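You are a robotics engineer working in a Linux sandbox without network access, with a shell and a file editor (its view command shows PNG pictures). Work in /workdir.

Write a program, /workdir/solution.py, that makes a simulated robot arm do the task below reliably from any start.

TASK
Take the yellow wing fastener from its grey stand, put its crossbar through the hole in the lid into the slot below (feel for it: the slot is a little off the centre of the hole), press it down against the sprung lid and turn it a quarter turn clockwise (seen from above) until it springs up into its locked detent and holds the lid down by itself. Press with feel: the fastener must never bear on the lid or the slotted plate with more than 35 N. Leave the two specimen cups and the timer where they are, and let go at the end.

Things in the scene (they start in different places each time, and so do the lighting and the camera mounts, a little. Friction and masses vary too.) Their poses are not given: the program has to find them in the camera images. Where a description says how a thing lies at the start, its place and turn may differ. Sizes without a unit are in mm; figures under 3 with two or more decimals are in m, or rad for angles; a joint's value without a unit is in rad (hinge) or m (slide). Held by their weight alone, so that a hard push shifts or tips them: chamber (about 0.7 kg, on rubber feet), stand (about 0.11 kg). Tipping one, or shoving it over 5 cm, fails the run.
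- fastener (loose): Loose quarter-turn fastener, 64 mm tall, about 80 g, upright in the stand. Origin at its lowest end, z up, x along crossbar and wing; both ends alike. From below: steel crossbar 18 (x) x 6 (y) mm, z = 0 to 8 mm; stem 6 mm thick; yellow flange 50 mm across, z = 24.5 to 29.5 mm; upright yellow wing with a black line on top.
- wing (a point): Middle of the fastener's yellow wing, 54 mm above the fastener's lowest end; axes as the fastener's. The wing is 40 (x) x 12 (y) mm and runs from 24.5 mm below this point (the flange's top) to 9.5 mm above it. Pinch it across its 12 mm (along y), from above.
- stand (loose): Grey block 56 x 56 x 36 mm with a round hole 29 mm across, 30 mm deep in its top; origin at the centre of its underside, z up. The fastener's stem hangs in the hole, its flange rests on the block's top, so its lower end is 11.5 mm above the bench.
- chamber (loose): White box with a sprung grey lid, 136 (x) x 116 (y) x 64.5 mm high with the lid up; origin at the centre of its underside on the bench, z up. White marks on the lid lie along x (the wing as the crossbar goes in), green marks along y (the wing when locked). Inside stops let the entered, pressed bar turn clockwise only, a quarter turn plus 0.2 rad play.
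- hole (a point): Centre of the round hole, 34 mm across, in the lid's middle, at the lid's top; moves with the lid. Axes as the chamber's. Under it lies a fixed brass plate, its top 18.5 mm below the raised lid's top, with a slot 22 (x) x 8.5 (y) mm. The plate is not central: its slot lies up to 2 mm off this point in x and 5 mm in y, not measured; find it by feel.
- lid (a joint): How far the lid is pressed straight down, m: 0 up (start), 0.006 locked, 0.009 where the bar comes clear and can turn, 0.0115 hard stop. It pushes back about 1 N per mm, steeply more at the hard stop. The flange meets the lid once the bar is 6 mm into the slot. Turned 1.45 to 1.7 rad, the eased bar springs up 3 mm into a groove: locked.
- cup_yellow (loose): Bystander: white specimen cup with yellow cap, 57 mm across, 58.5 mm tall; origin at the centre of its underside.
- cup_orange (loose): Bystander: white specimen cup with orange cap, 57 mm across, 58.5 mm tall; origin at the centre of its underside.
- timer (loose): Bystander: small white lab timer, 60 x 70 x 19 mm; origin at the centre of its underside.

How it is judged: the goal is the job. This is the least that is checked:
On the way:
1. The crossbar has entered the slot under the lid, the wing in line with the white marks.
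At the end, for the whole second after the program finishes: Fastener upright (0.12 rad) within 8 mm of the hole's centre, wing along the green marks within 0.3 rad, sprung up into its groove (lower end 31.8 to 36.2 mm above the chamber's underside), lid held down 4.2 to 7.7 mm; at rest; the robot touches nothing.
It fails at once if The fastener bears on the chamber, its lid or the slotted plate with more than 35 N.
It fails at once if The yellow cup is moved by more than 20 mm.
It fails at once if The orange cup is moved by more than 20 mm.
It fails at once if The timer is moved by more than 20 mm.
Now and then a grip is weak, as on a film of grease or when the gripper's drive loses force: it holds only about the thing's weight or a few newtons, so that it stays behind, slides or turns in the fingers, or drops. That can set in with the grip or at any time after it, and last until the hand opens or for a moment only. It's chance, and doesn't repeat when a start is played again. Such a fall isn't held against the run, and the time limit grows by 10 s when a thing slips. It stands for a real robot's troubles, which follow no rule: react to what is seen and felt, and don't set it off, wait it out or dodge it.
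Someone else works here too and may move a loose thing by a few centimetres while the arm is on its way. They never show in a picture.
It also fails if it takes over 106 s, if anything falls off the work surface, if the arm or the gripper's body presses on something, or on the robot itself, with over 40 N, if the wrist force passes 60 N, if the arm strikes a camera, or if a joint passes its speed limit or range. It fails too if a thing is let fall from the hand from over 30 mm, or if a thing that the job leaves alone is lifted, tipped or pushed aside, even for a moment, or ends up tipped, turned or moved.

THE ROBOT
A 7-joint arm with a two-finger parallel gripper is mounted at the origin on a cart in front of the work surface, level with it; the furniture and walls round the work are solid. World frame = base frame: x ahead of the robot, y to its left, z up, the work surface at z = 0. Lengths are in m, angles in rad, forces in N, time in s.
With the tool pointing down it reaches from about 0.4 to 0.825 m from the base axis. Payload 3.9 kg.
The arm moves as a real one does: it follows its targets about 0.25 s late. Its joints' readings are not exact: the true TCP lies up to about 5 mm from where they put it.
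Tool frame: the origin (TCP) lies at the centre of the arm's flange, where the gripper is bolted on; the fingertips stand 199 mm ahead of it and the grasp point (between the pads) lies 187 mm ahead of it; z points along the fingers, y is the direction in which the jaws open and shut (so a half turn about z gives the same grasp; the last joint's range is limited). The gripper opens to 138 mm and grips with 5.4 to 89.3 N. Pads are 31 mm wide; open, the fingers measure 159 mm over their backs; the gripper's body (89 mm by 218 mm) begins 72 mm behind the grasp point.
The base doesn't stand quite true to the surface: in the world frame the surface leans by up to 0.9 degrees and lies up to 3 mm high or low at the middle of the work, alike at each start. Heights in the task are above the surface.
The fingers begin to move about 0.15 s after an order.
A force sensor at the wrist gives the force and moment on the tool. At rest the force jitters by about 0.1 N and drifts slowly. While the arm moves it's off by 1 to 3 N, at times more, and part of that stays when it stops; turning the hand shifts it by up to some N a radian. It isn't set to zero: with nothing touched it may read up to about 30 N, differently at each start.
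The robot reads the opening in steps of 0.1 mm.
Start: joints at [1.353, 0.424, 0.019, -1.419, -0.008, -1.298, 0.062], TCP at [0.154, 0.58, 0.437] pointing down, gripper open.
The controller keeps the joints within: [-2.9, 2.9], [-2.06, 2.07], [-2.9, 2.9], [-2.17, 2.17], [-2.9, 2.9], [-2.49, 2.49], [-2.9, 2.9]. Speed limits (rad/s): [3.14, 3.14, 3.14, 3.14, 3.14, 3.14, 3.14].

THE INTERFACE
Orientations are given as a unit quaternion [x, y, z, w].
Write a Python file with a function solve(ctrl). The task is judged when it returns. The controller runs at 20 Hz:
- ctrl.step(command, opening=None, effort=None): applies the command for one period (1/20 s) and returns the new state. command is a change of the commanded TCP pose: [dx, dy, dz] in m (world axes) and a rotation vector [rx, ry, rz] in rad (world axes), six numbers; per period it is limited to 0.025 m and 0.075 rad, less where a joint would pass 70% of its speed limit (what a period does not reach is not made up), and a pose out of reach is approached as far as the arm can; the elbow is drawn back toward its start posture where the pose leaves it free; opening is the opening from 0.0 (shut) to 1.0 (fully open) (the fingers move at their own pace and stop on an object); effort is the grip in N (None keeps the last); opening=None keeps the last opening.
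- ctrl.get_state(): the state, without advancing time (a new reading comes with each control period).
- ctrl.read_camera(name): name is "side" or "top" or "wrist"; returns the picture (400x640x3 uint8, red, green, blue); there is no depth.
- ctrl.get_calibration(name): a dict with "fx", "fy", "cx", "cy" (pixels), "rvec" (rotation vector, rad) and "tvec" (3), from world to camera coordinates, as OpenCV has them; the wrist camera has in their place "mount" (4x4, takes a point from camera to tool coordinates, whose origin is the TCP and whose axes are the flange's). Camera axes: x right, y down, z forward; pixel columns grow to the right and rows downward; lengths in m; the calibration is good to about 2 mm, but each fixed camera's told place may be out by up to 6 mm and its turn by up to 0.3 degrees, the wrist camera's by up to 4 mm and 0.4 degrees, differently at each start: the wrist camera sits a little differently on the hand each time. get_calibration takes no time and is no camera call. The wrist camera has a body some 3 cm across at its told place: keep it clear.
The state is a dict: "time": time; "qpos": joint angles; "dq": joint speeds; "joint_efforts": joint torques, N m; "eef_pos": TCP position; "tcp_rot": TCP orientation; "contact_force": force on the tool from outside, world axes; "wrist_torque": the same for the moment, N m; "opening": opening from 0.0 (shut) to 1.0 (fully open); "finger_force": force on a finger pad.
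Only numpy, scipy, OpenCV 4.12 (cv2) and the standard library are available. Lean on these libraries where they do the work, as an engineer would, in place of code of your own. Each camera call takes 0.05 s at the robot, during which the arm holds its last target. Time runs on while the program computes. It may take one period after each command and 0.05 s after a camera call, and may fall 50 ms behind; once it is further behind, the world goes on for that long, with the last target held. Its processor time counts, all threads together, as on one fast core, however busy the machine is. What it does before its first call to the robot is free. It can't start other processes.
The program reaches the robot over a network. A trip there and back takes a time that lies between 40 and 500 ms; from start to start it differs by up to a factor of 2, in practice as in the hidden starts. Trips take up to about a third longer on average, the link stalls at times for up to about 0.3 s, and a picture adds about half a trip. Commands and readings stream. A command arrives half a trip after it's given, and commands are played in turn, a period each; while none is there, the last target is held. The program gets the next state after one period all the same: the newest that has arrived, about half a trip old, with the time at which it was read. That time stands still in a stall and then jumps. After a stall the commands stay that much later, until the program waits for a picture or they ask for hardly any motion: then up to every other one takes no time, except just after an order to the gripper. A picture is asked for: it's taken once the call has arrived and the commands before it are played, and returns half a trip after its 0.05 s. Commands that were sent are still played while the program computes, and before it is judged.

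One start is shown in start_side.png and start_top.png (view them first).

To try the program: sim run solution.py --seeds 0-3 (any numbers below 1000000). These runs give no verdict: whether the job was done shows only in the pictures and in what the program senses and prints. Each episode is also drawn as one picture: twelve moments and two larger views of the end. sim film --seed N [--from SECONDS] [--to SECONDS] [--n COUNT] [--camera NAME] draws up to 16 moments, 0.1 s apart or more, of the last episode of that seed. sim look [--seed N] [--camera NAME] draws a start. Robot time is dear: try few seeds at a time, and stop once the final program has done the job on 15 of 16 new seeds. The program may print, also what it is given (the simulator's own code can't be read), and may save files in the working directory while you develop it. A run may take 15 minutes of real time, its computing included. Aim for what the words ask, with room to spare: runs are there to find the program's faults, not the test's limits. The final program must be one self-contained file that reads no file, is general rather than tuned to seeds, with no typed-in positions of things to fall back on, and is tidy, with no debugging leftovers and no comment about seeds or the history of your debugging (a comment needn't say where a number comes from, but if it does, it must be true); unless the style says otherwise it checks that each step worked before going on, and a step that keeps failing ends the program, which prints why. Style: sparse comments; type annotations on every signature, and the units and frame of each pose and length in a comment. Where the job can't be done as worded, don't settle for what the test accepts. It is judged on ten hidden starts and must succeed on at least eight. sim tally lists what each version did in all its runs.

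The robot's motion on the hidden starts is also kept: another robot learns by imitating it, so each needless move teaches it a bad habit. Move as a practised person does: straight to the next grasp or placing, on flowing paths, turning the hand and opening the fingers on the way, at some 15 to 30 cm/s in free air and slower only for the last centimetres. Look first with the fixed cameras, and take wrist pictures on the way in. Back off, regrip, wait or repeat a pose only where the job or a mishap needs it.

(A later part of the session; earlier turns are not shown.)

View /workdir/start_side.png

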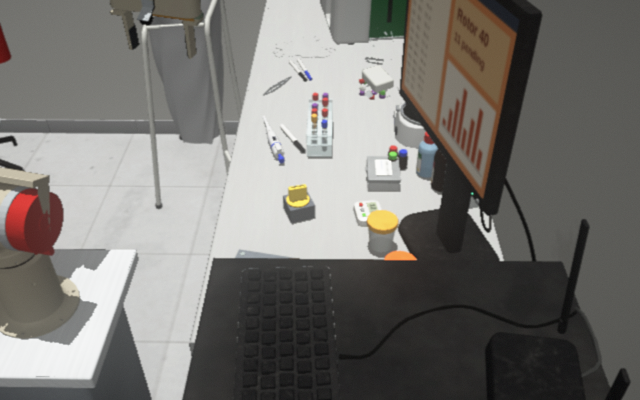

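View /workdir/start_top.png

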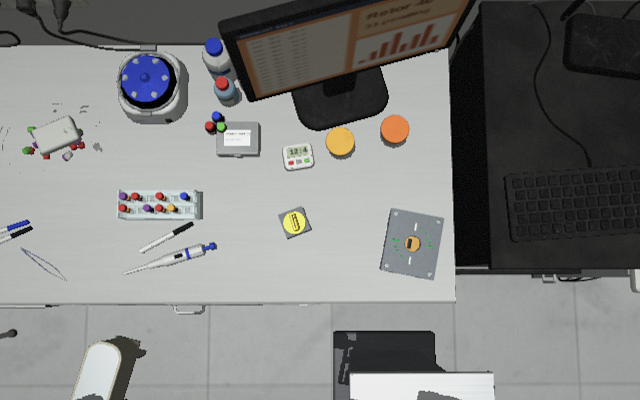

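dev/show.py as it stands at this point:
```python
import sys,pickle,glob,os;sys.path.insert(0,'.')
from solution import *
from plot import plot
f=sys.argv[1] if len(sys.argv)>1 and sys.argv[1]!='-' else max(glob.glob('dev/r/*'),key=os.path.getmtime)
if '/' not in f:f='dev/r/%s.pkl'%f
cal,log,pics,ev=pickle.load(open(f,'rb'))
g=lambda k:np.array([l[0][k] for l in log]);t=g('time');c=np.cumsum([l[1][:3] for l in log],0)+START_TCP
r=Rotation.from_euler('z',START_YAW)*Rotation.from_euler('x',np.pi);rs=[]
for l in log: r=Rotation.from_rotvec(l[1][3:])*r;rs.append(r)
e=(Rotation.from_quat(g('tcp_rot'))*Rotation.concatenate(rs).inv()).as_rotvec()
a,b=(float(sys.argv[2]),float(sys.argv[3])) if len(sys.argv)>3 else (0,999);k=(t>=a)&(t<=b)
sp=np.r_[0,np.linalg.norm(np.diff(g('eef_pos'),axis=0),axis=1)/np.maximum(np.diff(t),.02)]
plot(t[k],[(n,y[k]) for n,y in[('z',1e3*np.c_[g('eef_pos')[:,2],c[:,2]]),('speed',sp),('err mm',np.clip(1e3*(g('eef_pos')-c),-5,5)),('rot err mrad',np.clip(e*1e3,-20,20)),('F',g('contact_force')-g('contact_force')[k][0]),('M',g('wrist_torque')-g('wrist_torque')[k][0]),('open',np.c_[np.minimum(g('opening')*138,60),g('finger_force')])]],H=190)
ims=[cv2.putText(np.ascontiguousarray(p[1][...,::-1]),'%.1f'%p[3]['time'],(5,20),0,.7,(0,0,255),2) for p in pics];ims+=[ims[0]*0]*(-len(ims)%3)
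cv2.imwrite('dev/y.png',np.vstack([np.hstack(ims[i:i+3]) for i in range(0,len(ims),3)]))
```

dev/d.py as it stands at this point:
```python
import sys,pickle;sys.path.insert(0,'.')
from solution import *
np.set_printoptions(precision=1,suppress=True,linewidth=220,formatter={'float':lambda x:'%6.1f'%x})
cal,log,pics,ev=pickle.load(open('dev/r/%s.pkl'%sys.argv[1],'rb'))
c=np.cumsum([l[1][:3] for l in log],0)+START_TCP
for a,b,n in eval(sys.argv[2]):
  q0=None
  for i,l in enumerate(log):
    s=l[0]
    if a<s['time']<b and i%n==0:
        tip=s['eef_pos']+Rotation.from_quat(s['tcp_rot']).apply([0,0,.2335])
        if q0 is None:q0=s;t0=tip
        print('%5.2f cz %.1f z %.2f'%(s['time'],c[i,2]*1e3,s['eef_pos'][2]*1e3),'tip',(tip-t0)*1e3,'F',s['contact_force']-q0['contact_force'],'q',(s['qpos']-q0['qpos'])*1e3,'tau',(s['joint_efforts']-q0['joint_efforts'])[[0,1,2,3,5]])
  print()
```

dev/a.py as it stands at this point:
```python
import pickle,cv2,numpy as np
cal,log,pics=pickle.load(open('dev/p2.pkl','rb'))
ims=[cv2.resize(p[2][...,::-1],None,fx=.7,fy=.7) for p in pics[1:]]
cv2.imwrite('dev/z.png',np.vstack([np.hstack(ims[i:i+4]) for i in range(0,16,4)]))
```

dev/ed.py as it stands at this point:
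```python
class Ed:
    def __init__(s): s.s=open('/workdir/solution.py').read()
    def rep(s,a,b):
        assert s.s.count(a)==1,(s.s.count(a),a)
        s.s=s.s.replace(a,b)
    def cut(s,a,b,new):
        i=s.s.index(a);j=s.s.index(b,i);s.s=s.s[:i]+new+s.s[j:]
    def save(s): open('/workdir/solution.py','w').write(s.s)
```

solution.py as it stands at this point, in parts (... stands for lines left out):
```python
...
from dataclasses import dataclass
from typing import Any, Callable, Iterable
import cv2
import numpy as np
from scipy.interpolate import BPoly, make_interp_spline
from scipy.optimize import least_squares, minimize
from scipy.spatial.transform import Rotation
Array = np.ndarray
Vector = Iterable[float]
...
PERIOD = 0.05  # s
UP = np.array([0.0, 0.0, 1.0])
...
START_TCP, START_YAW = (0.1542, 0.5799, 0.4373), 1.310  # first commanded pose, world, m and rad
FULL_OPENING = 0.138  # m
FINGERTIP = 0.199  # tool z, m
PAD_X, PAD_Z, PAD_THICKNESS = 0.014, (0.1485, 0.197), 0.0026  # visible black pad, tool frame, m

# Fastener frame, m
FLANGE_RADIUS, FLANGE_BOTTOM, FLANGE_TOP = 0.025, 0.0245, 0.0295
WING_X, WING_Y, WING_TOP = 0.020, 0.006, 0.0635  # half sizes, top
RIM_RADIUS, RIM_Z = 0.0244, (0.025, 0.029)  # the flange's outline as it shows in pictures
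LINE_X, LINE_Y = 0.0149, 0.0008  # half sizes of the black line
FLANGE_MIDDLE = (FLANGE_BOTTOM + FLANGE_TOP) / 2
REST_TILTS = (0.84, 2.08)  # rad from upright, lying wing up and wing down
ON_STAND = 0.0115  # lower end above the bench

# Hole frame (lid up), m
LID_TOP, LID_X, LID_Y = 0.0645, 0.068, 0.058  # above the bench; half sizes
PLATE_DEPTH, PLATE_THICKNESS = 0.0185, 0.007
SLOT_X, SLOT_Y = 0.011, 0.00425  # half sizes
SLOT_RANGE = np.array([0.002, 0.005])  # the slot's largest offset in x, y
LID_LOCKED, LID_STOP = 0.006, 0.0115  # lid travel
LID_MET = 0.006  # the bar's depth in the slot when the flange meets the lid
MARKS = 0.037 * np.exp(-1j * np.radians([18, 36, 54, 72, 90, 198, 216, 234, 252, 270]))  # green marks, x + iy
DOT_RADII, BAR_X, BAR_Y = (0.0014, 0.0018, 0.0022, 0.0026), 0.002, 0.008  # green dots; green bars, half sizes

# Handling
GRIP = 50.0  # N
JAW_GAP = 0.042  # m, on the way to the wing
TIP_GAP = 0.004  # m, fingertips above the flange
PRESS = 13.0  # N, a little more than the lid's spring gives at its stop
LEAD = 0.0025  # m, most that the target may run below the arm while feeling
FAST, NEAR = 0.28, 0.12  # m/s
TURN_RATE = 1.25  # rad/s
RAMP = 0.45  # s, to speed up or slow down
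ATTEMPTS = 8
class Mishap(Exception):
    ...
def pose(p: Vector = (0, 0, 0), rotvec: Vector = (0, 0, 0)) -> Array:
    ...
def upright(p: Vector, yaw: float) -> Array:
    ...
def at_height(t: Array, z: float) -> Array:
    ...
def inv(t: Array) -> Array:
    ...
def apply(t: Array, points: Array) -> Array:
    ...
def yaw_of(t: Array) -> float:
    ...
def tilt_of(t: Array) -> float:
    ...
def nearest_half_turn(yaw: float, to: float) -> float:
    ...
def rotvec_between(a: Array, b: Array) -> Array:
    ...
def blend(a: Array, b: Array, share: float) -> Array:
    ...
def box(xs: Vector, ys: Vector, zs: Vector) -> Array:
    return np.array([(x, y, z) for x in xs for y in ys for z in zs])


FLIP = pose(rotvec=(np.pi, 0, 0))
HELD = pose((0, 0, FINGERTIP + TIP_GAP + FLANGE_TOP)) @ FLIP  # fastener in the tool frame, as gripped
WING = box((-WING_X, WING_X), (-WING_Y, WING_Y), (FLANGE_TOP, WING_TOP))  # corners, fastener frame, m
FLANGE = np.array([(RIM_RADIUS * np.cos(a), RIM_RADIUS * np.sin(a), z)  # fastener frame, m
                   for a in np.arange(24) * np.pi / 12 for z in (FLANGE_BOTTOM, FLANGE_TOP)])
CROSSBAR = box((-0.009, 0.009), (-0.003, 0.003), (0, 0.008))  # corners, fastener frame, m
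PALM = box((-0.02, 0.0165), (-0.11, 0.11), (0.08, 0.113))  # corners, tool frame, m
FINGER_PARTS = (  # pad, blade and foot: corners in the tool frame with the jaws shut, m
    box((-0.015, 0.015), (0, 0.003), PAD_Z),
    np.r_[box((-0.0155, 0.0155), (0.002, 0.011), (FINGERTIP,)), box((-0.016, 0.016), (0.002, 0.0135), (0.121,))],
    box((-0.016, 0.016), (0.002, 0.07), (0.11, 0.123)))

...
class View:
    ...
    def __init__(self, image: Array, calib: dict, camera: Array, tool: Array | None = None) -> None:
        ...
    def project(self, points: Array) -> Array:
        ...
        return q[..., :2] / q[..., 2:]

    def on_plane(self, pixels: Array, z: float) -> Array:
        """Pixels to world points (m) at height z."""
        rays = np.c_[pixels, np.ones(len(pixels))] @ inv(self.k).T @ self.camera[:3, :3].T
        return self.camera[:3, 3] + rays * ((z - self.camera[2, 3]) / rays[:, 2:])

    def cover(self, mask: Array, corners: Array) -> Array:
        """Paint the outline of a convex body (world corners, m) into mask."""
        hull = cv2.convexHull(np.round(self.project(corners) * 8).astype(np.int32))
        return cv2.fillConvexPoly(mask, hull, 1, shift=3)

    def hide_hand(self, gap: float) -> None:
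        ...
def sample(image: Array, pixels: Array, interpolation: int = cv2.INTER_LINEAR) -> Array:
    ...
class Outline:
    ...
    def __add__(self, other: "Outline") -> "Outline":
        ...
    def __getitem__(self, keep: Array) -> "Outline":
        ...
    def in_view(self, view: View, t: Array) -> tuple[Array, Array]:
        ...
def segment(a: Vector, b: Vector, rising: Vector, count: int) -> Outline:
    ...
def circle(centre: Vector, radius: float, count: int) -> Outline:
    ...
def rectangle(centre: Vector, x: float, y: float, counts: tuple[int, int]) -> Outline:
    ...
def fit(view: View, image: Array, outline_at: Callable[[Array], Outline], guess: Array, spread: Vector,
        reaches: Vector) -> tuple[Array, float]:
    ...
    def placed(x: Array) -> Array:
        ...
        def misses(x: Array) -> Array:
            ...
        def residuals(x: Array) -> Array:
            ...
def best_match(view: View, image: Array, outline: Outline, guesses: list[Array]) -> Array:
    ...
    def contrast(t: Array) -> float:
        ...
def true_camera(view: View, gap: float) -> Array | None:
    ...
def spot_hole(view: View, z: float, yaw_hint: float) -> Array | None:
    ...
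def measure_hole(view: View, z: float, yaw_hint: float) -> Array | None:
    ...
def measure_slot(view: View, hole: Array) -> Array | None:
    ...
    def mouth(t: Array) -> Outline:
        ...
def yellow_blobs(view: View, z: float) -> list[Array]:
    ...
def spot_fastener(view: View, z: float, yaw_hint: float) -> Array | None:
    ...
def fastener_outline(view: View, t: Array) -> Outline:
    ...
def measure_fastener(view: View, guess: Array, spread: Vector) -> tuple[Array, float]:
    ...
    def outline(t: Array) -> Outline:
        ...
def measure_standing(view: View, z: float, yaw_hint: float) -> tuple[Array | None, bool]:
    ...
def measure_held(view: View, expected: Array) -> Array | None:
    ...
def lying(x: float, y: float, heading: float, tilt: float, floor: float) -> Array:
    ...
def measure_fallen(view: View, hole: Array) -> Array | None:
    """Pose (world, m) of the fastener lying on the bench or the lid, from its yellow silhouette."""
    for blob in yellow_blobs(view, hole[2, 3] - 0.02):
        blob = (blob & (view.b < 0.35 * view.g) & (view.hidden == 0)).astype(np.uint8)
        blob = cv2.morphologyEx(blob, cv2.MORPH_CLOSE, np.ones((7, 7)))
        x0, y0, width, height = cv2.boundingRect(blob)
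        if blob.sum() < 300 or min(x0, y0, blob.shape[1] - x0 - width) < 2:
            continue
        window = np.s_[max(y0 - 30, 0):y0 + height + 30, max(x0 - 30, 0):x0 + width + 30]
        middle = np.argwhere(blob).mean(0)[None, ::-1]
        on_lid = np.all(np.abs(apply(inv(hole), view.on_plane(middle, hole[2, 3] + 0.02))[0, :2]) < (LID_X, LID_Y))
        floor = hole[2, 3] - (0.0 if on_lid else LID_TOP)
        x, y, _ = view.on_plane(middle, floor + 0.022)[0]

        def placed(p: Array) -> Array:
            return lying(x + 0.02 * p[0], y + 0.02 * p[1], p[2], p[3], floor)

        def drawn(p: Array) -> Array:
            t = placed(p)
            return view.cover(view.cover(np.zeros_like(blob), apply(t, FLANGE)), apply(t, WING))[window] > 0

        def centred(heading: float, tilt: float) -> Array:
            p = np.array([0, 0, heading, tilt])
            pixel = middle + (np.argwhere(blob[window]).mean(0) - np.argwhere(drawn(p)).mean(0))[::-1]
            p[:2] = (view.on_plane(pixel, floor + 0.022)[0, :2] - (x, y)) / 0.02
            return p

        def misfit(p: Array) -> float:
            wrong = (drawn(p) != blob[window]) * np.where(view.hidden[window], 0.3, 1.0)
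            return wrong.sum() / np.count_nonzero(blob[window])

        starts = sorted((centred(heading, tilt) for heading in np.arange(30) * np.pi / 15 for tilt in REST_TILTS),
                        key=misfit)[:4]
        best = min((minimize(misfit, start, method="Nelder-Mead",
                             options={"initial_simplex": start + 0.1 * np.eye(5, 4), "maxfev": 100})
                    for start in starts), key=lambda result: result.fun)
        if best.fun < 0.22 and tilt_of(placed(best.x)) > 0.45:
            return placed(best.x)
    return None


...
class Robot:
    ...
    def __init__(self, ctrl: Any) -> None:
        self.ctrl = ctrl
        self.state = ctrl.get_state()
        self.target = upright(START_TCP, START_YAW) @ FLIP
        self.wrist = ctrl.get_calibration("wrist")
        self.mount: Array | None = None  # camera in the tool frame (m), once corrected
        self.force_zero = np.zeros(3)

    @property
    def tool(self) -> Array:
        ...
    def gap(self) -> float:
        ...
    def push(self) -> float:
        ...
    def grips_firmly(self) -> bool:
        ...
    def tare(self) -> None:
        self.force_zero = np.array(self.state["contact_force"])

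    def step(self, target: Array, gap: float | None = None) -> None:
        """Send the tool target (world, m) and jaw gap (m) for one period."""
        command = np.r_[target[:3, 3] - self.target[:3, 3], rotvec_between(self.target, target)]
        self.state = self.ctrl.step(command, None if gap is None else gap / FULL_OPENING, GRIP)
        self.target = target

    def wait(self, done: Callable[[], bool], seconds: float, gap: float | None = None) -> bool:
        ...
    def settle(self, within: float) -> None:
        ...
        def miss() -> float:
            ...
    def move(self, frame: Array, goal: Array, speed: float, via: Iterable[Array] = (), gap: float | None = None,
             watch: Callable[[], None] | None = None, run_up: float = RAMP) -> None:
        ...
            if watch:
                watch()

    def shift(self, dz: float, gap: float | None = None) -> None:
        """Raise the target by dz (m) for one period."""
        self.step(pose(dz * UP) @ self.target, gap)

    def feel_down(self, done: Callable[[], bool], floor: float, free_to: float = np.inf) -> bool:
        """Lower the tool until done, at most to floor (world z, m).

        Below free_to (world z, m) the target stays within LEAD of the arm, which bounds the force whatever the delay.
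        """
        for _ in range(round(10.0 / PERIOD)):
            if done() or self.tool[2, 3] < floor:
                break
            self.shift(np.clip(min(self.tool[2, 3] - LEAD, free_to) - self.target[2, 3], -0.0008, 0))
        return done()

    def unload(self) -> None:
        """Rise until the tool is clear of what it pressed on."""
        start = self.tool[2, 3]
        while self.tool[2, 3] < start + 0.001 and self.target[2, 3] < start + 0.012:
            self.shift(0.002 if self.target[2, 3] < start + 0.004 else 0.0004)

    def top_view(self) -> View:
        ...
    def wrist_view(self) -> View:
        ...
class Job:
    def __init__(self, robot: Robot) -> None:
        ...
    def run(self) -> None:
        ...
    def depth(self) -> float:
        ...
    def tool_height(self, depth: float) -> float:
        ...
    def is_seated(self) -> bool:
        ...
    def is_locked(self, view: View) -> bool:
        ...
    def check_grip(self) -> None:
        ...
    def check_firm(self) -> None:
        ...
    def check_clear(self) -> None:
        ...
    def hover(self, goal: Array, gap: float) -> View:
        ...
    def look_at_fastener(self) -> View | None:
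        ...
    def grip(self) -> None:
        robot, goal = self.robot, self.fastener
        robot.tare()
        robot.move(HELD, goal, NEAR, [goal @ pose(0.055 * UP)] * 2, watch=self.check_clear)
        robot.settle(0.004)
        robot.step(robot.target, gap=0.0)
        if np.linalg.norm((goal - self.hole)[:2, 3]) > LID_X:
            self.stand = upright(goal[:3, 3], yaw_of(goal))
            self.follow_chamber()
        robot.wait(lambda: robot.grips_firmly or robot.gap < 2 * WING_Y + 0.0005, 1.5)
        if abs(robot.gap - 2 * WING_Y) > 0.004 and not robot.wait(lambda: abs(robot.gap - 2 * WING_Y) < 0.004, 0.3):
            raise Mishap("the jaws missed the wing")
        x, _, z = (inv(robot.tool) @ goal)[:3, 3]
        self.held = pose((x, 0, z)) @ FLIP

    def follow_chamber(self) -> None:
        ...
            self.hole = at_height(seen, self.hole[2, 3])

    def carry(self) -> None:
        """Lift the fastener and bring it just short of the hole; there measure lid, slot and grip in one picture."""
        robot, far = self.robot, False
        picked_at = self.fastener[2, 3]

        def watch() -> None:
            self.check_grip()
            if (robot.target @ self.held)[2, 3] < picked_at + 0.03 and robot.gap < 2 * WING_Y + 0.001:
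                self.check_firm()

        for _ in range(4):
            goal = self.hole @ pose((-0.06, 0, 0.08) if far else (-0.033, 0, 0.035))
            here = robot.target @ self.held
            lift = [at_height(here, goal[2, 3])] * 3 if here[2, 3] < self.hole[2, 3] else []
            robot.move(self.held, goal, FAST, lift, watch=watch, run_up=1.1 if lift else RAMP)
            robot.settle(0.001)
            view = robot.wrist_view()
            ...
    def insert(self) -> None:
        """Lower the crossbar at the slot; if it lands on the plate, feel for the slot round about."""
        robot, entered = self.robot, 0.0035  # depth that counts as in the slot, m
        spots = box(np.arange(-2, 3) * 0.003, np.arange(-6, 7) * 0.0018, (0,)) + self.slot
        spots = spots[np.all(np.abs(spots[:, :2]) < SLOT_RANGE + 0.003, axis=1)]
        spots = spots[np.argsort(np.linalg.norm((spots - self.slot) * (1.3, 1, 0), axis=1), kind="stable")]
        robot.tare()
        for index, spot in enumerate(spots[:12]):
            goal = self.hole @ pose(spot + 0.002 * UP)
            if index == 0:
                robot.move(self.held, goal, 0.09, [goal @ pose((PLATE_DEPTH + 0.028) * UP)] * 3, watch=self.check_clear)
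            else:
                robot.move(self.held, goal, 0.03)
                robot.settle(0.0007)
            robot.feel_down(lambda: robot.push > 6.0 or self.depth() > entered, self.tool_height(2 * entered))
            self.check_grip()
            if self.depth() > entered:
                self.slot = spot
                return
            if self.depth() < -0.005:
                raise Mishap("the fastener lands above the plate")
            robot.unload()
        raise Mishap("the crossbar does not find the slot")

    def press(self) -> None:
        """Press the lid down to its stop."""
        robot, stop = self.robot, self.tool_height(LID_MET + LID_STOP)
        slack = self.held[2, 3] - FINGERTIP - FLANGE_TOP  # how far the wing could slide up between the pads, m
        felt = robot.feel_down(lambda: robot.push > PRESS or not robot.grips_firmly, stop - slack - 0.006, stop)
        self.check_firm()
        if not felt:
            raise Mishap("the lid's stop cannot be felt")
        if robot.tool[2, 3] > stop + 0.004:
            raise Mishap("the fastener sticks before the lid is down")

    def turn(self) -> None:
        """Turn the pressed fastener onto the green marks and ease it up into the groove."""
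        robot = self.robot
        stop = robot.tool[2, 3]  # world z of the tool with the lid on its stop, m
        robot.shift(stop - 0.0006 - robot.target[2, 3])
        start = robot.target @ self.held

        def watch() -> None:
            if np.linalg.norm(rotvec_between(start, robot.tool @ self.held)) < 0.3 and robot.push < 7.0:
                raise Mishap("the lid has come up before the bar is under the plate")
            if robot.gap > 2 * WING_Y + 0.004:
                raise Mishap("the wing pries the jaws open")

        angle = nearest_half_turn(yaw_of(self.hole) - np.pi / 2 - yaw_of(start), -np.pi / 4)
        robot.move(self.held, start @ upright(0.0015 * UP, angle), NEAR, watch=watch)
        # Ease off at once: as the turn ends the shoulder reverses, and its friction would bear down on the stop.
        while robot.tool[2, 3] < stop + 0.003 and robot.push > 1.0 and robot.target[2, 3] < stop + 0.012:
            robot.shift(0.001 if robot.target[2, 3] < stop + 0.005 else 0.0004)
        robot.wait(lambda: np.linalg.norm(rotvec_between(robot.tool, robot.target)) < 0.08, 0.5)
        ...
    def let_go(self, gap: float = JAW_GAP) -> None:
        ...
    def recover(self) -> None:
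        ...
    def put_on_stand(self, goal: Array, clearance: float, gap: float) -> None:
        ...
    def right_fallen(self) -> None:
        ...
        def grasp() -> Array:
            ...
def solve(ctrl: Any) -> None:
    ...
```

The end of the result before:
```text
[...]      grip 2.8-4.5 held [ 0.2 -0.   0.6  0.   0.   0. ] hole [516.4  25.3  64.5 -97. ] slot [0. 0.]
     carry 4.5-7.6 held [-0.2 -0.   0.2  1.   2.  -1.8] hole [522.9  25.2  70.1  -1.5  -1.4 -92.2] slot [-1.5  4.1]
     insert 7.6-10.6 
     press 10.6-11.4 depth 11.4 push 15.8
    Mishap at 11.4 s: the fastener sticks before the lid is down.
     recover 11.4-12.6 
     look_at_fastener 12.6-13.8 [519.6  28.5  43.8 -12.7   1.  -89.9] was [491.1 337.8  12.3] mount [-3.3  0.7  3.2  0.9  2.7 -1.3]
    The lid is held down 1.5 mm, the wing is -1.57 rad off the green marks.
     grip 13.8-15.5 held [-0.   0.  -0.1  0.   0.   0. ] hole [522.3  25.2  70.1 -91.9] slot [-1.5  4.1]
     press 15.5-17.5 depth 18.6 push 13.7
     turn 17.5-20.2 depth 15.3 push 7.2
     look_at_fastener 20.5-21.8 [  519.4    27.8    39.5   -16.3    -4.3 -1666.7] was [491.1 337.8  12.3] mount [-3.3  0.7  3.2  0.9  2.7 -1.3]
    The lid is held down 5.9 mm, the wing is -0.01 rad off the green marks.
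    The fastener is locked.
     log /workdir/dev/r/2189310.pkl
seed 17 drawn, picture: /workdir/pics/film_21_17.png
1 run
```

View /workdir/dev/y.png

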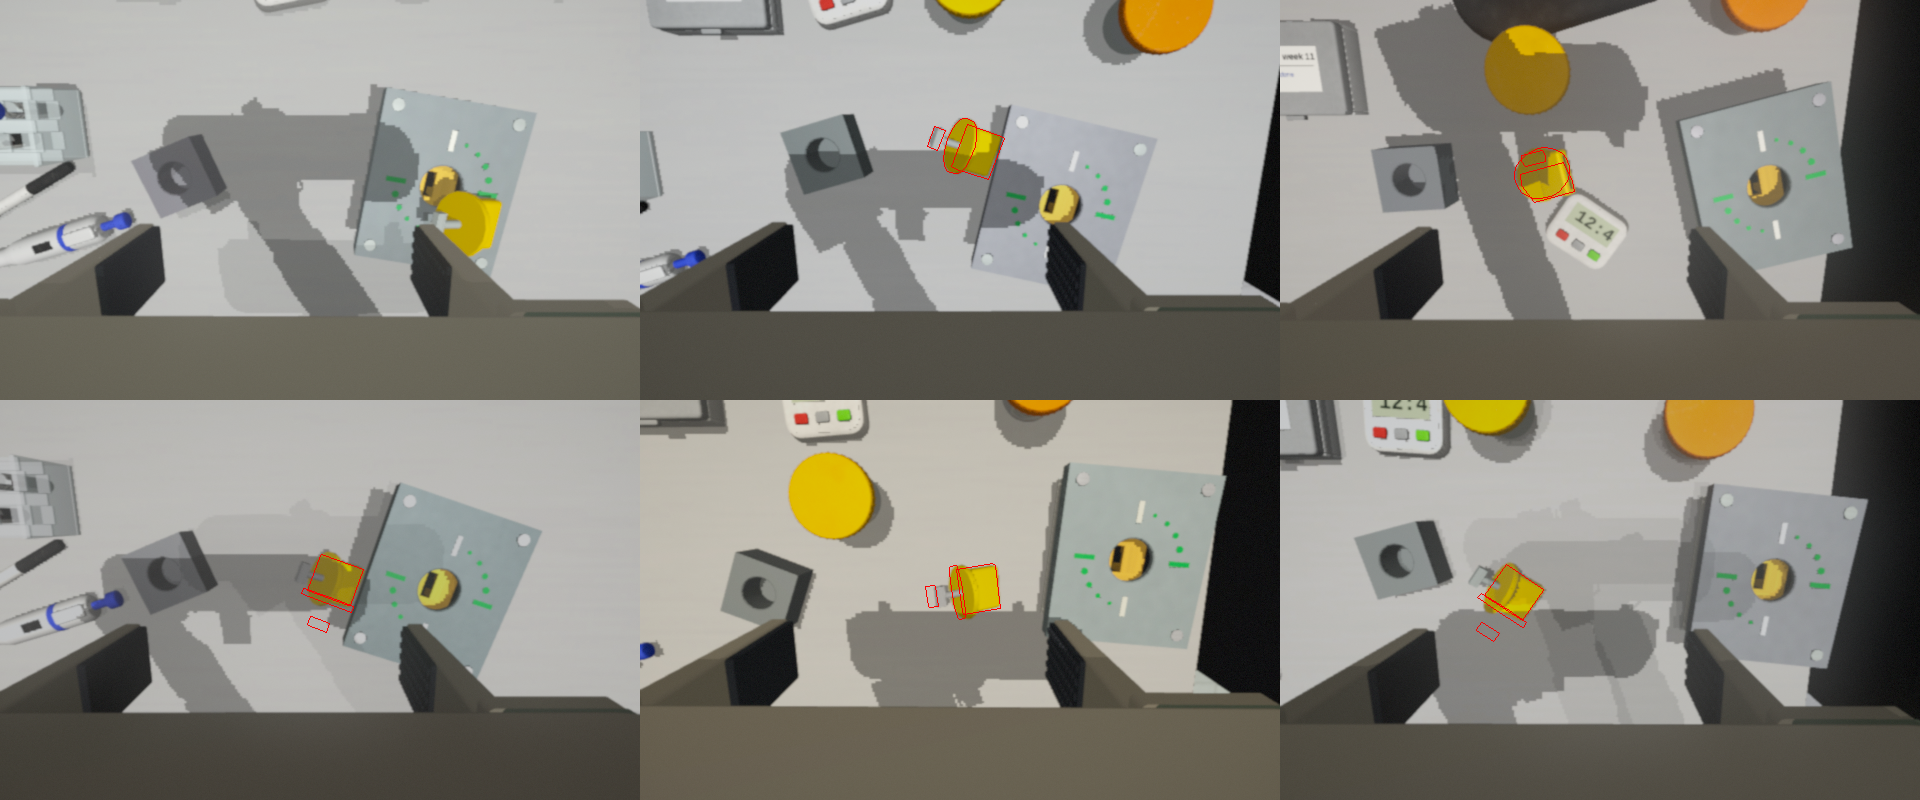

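```bash
cd /workdir; python3 dev/show.py 2189310 7 21; python3 dev/d.py 2189310 "[(9.6,12.4,1)]" | cut -c1-80; cat > dev/a.py <<'E'
import sys,pickle,glob;sys.path.insert(0,'.')
from solution import *
o=[]
for f,(u,v) in zip(sorted(glob.glob('dev/r/2184*')),[(460,215),(325,148),(265,175),(335,180),(335,190),(232,192)]):
    cal,log,pics,ev=pickle.load(open(f,'rb'));im=pics[-1][1];V=View(im,cal['wrist'],pose((0,0,.36)));m=sum(b.astype('u1') for b in yellow_blobs(V,.05))*100+(V.b<.35*V.g)*100
    w=np.s_[v-50:v+50,u-50:u+50];o.append(np.vstack([im[w][...,::-1],np.dstack([m[w].astype('u1')]*3)]));print(im[v+12,u-16:u+16:4].tolist())
cv2.imwrite('dev/x.png',cv2.resize(np.hstack(o),None,fx=3,fy=3))
E
python3 dev/a.py
```

View /workdir/dev/z.png

View /workdir/dev/x.png

```text
 9.62 cz 283.5 z 285.75 tip [   0.0    0.0    0.0] F [   0.0    0.0    0.0] q [ 
 9.65 cz 283.3 z 285.61 tip [  -0.0   -0.0   -0.1] F [   0.0   -0.1    0.4] q [ 
 9.71 cz 283.1 z 285.04 tip [  -0.0   -0.1   -0.7] F [   0.2   -0.3   -0.0] q [ 
 9.77 cz 282.5 z 284.58 tip [  -0.2   -0.1   -1.2] F [   0.1    0.0   -0.2] q [ 
 9.82 cz 282.1 z 284.23 tip [  -0.2   -0.1   -1.5] F [   0.3   -0.2    0.0] q [ 
 9.88 cz 281.7 z 284.04 tip [  -0.1   -0.1   -1.7] F [   0.2   -0.2    0.8] q [ 
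 9.93 cz 281.5 z 283.85 tip [  -0.1   -0.1   -1.9] F [   0.2   -0.1    1.0] q [ 
 9.96 cz 281.4 z 283.71 tip [  -0.1   -0.1   -2.0] F [   0.0   -0.2    1.2] q [ 
10.03 cz 281.2 z 283.39 tip [  -0.1   -0.1   -2.4] F [  -0.4    0.1    2.0] q [ 
10.07 cz 280.9 z 283.08 tip [  -0.1   -0.1   -2.7] F [  -0.1    0.1    1.8] q [ 
10.12 cz 280.6 z 282.76 tip [  -0.1   -0.1   -3.0] F [  -0.2    0.2    2.3] q [ 
10.18 cz 280.3 z 282.46 tip [  -0.1   -0.1   -3.3] F [  -0.4   -0.0    2.5] q [ 
10.22 cz 280.0 z 282.19 tip [  -0.1   -0.1   -3.6] F [  -0.3    0.3    2.9] q [ 
10.27 cz 279.7 z 281.99 tip [  -0.1   -0.2   -3.8] F [  -0.3    0.4    3.1] q [ 
10.32 cz 279.5 z 281.75 tip [  -0.0   -0.2   -4.0] F [  -0.5    0.4    3.3] q [ 
10.38 cz 279.2 z 281.44 tip [  -0.0   -0.2   -4.3] F [  -0.4   -0.2    3.9] q [ 
10.43 cz 278.9 z 281.17 tip [   0.0   -0.2   -4.6] F [  -0.5    0.1    3.9] q [ 
10.47 cz 278.7 z 280.93 tip [  -0.0   -0.2   -4.8] F [  -0.3   -0.1    4.0] q [ 
10.52 cz 278.4 z 280.65 tip [  -0.0   -0.2   -5.1] F [  -0.2   -0.3    4.3] q [ 
10.56 cz 278.1 z 280.42 tip [  -0.0   -0.2   -5.3] F [  -0.1   -0.2    4.5] q [ 
10.62 cz 277.9 z 280.12 tip [   0.0   -0.2   -5.6] F [  -0.2   -0.1    5.0] q [ 
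10.67 cz 277.1 z 279.86 tip [   0.0   -0.2   -5.9] F [  -0.4   -0.2    5.0] q [ 
10.72 cz 276.3 z 279.60 tip [   0.0   -0.2   -6.2] F [  -0.5   -0.0    5.1] q [ 
10.78 cz 275.5 z 279.29 tip [   0.0   -0.2   -6.5] F [  -0.3    0.2    5.7] q [ 
10.82 cz 274.7 z 279.02 tip [   0.0   -0.2   -6.7] F [  -0.5    0.1    5.9] q [ 
10.88 cz 273.9 z 278.74 tip [   0.0   -0.2   -7.0] F [  -0.6   -0.1    6.1] q [ 
10.93 cz 273.1 z 278.38 tip [   0.0   -0.2   -7.4] F [  -0.7   -0.2    6.7] q [ 
10.97 cz 272.3 z 277.99 tip [   0.0   -0.2   -7.8] F [  -0.6    0.1    7.0] q [ 
11.02 cz 271.5 z 277.48 tip [   0.0   -0.2   -8.3] F [  -0.4    0.2    7.5] q [ 
11.07 cz 270.7 z 276.83 tip [   0.0   -0.2   -8.9] F [  -0.6    0.4    8.4] q [ 
11.11 cz 269.9 z 276.42 tip [   0.0   -0.3   -9.3] F [  -0.6    0.4    8.4] q [ 
11.17 cz 269.1 z 275.70 tip [   0.0   -0.3  -10.1] F [  -0.8    0.5    9.1] q [ 
11.22 cz 268.3 z 274.94 tip [   0.0   -0.3  -10.8] F [  -1.4    0.3    9.9] q [ 
11.27 cz 267.5 z 274.40 tip [   0.0   -0.3  -11.4] F [  -1.7    0.6   10.4] q [ 
11.32 cz 266.7 z 273.72 tip [   0.0   -0.3  -12.0] F [  -1.4    0.2   11.0] q [ 
11.37 cz 266.4 z 273.05 tip [   0.0   -0.3  -12.7] F [  -1.4   -0.0   11.6] q [ 
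11.43 cz 266.4 z 272.50 tip [   0.0   -0.3  -13.3] F [  -2.4    0.3   16.0] q [ 
11.47 cz 268.4 z 272.42 tip [   0.1   -0.3  -13.3] F [  -3.0    0.6   19.1] q [ 
11.53 cz 270.4 z 272.29 tip [   0.1   -0.3  -13.5] F [  -4.1    0.5   24.1] q [ 
11.57 cz 272.4 z 272.18 tip [   0.1   -0.3  -13.6] F [  -4.9    0.4   28.0] q [ 
11.62 cz 274.4 z 272.11 tip [   0.1   -0.3  -13.6] F [  -5.5    0.3   30.6] q [ 
11.67 cz 276.4 z 272.09 tip [   0.1   -0.3  -13.7] F [  -5.9    0.4   31.6] q [ 
11.72 cz 278.4 z 272.09 tip [   0.2   -0.3  -13.7] F [  -5.7    0.4   31.8] q [ 
11.77 cz 278.8 z 272.08 tip [   0.2   -0.3  -13.7] F [  -5.6    0.5   31.5] q [ 
11.82 cz 279.2 z 272.08 tip [   0.2   -0.3  -13.7] F [  -5.5    0.3   31.2] q [ 
11.88 cz 279.6 z 272.11 tip [   0.2   -0.3  -13.6] F [  -4.6    0.2   30.2] q [ 
11.91 cz 280.0 z 272.20 tip [   0.2   -0.3  -13.6] F [  -2.8    0.2   26.2] q [ 
11.96 cz 280.4 z 272.36 tip [   0.1   -0.4  -13.4] F [  -0.4    0.2   19.9] q [ 
12.01 cz 280.8 z 272.50 tip [   0.1   -0.4  -13.2] F [   1.3   -0.3   15.0] q [ 
12.07 cz 281.2 z 272.60 tip [   0.1   -0.3  -13.2] F [   1.4   -0.0   11.9] q [ 
12.12 cz 281.6 z 272.82 tip [   0.1   -0.4  -12.9] F [   1.5    0.9   11.5] q [ 
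12.18 cz 282.0 z 273.21 tip [   0.1   -0.3  -12.5] F [   1.1    0.0   11.3] q [ 
12.22 cz 282.4 z 273.61 tip [   0.1   -0.4  -12.1] F [   1.8    0.3   10.8] q [ 
12.28 cz 282.4 z 273.97 tip [   0.1   -0.3  -11.8] F [   2.4    0.7   10.4] q [ 
12.32 cz 282.4 z 274.32 tip [   0.0   -0.4  -11.4] F [   2.7    0.6   10.3] q [ 
12.37 cz 282.4 z 274.54 tip [  -0.3   -0.4  -11.2] F [   2.2    0.4    9.7] q [ 

[[179, 183, 174], [176, 179, 167], [176, 178, 165], [175, 177, 166], [184, 166, 95], [187, 160, 0], [188, 160, 0], [188, 160, 0]]
[[138, 121, 0], [140, 123, 0], [140, 121, 0], [140, 122, 0], [141, 122, 0], [155, 135, 0], [157, 137, 0], [161, 141, 0]]
[[198, 169, 0], [198, 169, 0], [198, 170, 0], [185, 157, 6], [191, 163, 0], [192, 163, 9], [193, 165, 15], [195, 167, 13]]
[[129, 112, 35], [130, 114, 35], [131, 113, 32], [133, 115, 33], [143, 125, 30], [159, 139, 11], [159, 140, 13], [159, 138, 12]]
[[175, 153, 0], [175, 153, 0], [175, 151, 0], [176, 152, 0], [210, 186, 0], [215, 191, 0], [219, 194, 0], [218, 193, 0]]
[[161, 139, 17], [186, 163, 0], [184, 160, 0], [193, 183, 0], [205, 184, 0], [205, 183, 0], [205, 184, 0], [204, 191, 0]]
```

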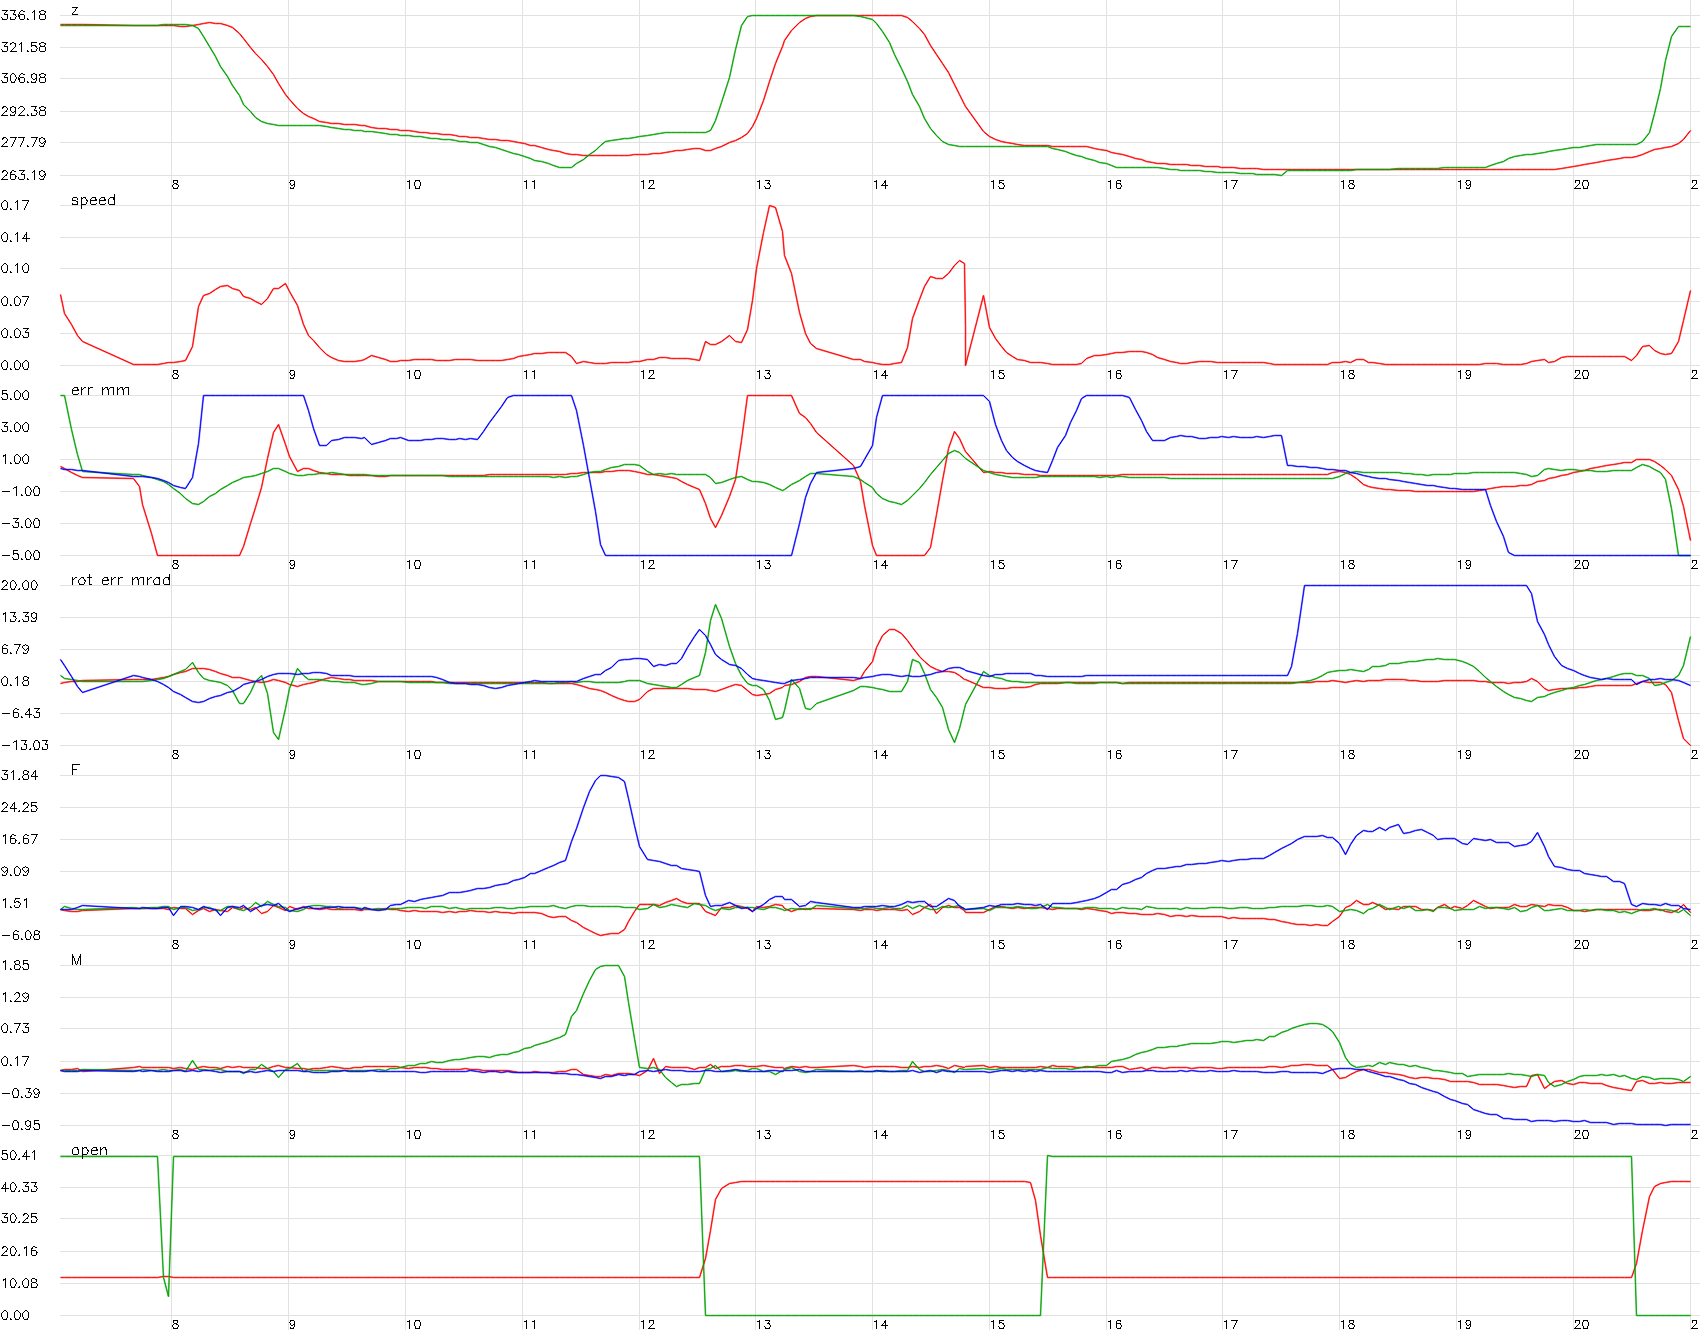

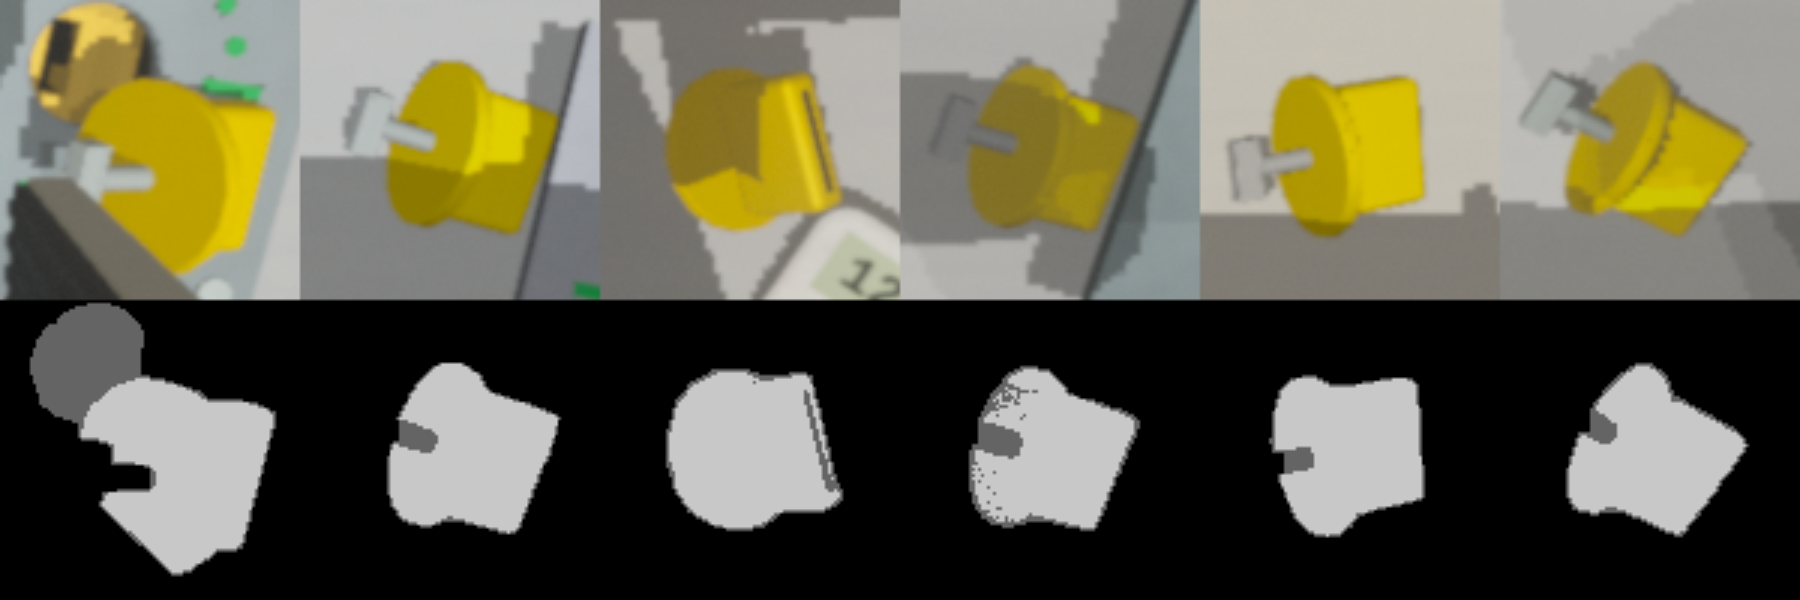

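```bash
cd /workdir; cat > dev/e6.py <<'E'
from ed import Ed
e=Ed()
e.rep("LID_MET = 0.006 ","LID_SPRING = 1000.0  # N/m\nLID_MET = 0.006 ")
e.rep("        self.force_zero = np.zeros(3)\n","        self.force_zero = np.zeros(3)\n        self.trace: list[tuple[float, float]] = []  # tool's world z (m) and push (N) since the last tare\n")
e.rep('''        self.force_zero = np.array(self.state["contact_force"])
''','''        self.force_zero, self.trace = np.array(self.state["contact_force"]), []

    def give(self, rise: float) -> float:
        """How far the tool went down (m) while the push last grew by rise (N)."""
        return next((z for z, push in reversed(self.trace) if push < self.push - rise), np.inf) - self.tool[2, 3]
''')
e.rep("        self.target = target\n","        self.target = target\n        self.trace.append((self.state[\"eef_pos\"][2], self.push))\n")
e.cut("    def feel_down","    def unload",'''    def feel_down(self, done: Callable[[], bool], floor: float, free: Callable[[], float] = lambda: 0.0) -> bool:
        """Lower the tool until done, at most to floor (world z, m).

        The target runs only LEAD, or the known free way (m), below the arm: that bounds the force whatever the delay.
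        """
        for _ in range(round(10.0 / PERIOD)):
            if done() or self.tool[2, 3] < floor:
                break
            self.shift(np.clip(self.tool[2, 3] - max(LEAD, free()) - self.target[2, 3], -0.0008, 0))
        return done()

''')
e.rep('''        robot.tare()
        for index, spot in enumerate(spots[:12]):''','''
        def watch() -> None:
            if robot.push > 5.0 and self.depth() < -0.01:
                raise Mishap("the fastener lands on the lid")

        robot.tare()
        for index, spot in enumerate(spots[:12]):''')
e.rep("0.028) * UP)] * 3, watch=self.check_clear)","0.028) * UP)] * 3, watch=watch)")
e.rep('''            robot.feel_down(lambda: robot.push > 6.0 or self.depth() > entered, self.tool_height(2 * entered))
            self.check_grip()
            if self.depth() > entered:
                self.slot = spot
                return
            if self.depth() < -0.005:
                raise Mishap("the fastener lands above the plate")
''','''            robot.feel_down(lambda: robot.push > 6.0 or self.depth() > entered, self.tool_height(2 * entered))
            self.check_grip()
            watch()
            on_plate = robot.push > 4.0 and robot.give(3.5) < 0.0018
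            if not on_plate:
                self.slot = spot
                return
''')
e.cut("        felt = robot.feel_down","    def turn",'''
        def free() -> float:
            """The way left to the stop (m), by sight or by the spring's force, whichever says less."""
            return min(robot.tool[2, 3] - stop, LID_STOP - robot.push / LID_SPRING)

        felt = robot.feel_down(lambda: robot.push > PRESS or not robot.grips_firmly, stop - slack - 0.006, free)
        self.check_firm()
        if not felt:
            raise Mishap("the lid's stop cannot be felt")
        if robot.tool[2, 3] > stop + 0.004 and robot.give(PRESS - 3.0) < 0.005:
            raise Mishap("the fastener sticks before the lid is down")
        self.held = self.held @ pose((stop - robot.tool[2, 3]) * UP)

''')
# silhouette
e.rep('''        blob = (blob & (view.b < 0.35 * view.g) & (view.hidden == 0)).astype(np.uint8)
        blob = cv2.morphologyEx(blob, cv2.MORPH_CLOSE, np.ones((7, 7)))
''','''        blob = (blob & (view.b < 0.4 * view.g) & (view.hidden == 0)).astype(np.uint8)
        blob = cv2.dilate(blob, cv2.getStructuringElement(cv2.MORPH_CROSS, (3, 3)))
''')
e.rep('''            return view.cover(view.cover(np.zeros_like(blob), apply(t, FLANGE)), apply(t, WING))[window] > 0
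''','''            mask = view.cover(view.cover(np.zeros_like(blob), apply(t, FLANGE)), apply(t, WING))
            if apply(inv(t), view.camera[:3, 3])[2] < FLANGE_BOTTOM:
                view.cover(view.cover(mask, apply(t, STEM), 0), apply(t, CROSSBAR), 0)
            return mask[window] > 0
''')
e.rep("def cover(self, mask: Array, corners: Array) -> Array:","def cover(self, mask: Array, corners: Array, value: int = 1) -> Array:")
e.rep("hull, 1, shift=3","hull, value, shift=3")
e.rep("CROSSBAR = box","STEM = box((-0.002, 0.002), (-0.002, 0.002), (0, FLANGE_BOTTOM))  # corners, fastener frame, m\nCROSSBAR = box")
e.rep("            return wrong.sum() / np.count_nonzero(blob[window])","            return wrong.sum() / np.count_nonzero(blob[window]) + np.square(p[3] - REST_TILTS).min()")
e.rep("REST_TILTS = (0.84, 2.08)","REST_TILTS = (0.84, 2.1)")
e.rep("        if best.fun < 0.22 and tilt_of(placed(best.x)) > 0.45:","        if best.fun < 0.25:")
e.save()
E
python3 dev/e6.py; sed 's/        if best.fun < 0.25:/        print(best.fun,[(round(misfit(s),2),s[2:].round(1)) for s in starts])\n&/' solution.py > dev/soldbg.py; sed 's/from solution/from soldbg/' dev/t3.py > dev/t4.py; python3 dev/t4.py
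```

View /workdir/dev/y.png

```text
0.09273248207243624 [(np.float64(0.24), array([4.8, 2.1])), (np.float64(0.25), array([4.6, 2.1])), (np.float64(0.29), array([1.5, 2.1])), (np.float64(0.3), array([1.3, 2.1]))]
[472.9 182.5  68.6] False 0.011323715000000067 0.352542986 (array([452.7, 197.9, 105.7]), np.float64(120.19036514800574))
0.06289116269259533 [(np.float64(0.08), array([4.4, 2.1])), (np.float64(0.19), array([4.2, 2.1])), (np.float64(0.22), array([2.9, 2.1])), (np.float64(0.23), array([4.6, 2.1]))]
[495.1 130.1  69.7] False 0.24186043800000023 0.35310545599999976 (array([547.1, 232.6,  43.7]), np.float64(121.79038399734141))
0.0753730068886492 [(np.float64(0.1), array([5. , 0.8])), (np.float64(0.12), array([4.8, 0.8])), (np.float64(0.15), array([4.8, 2.1])), (np.float64(0.16), array([0. , 0.8]))]
[579.6  17.4  69.6] False 0.2529631120000002 0.33710735000000014 (array([577.9, 224.4,   7.2]), np.float64(44.54296587458508))
0.10580585026749796 [(np.float64(0.13), array([4.4, 2.1])), (np.float64(0.18), array([4.2, 2.1])), (np.float64(0.23), array([2.9, 2.1])), (np.float64(0.24), array([2.7, 2.1]))]
[447.6 180.   68.6] False 0.016889106999999903 0.36787551400000007 (array([458.8, 291.9,  44.5]), np.float64(123.87227258906036))
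0.08184425713938516 [(np.float64(0.1), array([4.8, 2.1])), (np.float64(0.18), array([4.6, 2.1])), (np.float64(0.21), array([3.4, 2.1])), (np.float64(0.22), array([3.1, 2.1]))]
[521.9  28.5  70.7] False 0.01920935899999998 0.36636967299999945 (array([486.8, 183.9,  41.8]), np.float64(118.53489900505542))
0.1166608014120543 [(np.float64(0.15), array([4. , 2.1])), (np.float64(0.17), array([4.2, 2.1])), (np.float64(0.24), array([5.9, 2.1])), (np.float64(0.24), array([5.7, 2.1]))]
[535.9  -2.   69.4] False 0.02322079999999982 0.3732566349999997 (array([535.9, 244.7,  39.9]), np.float64(116.54275449823473))
```

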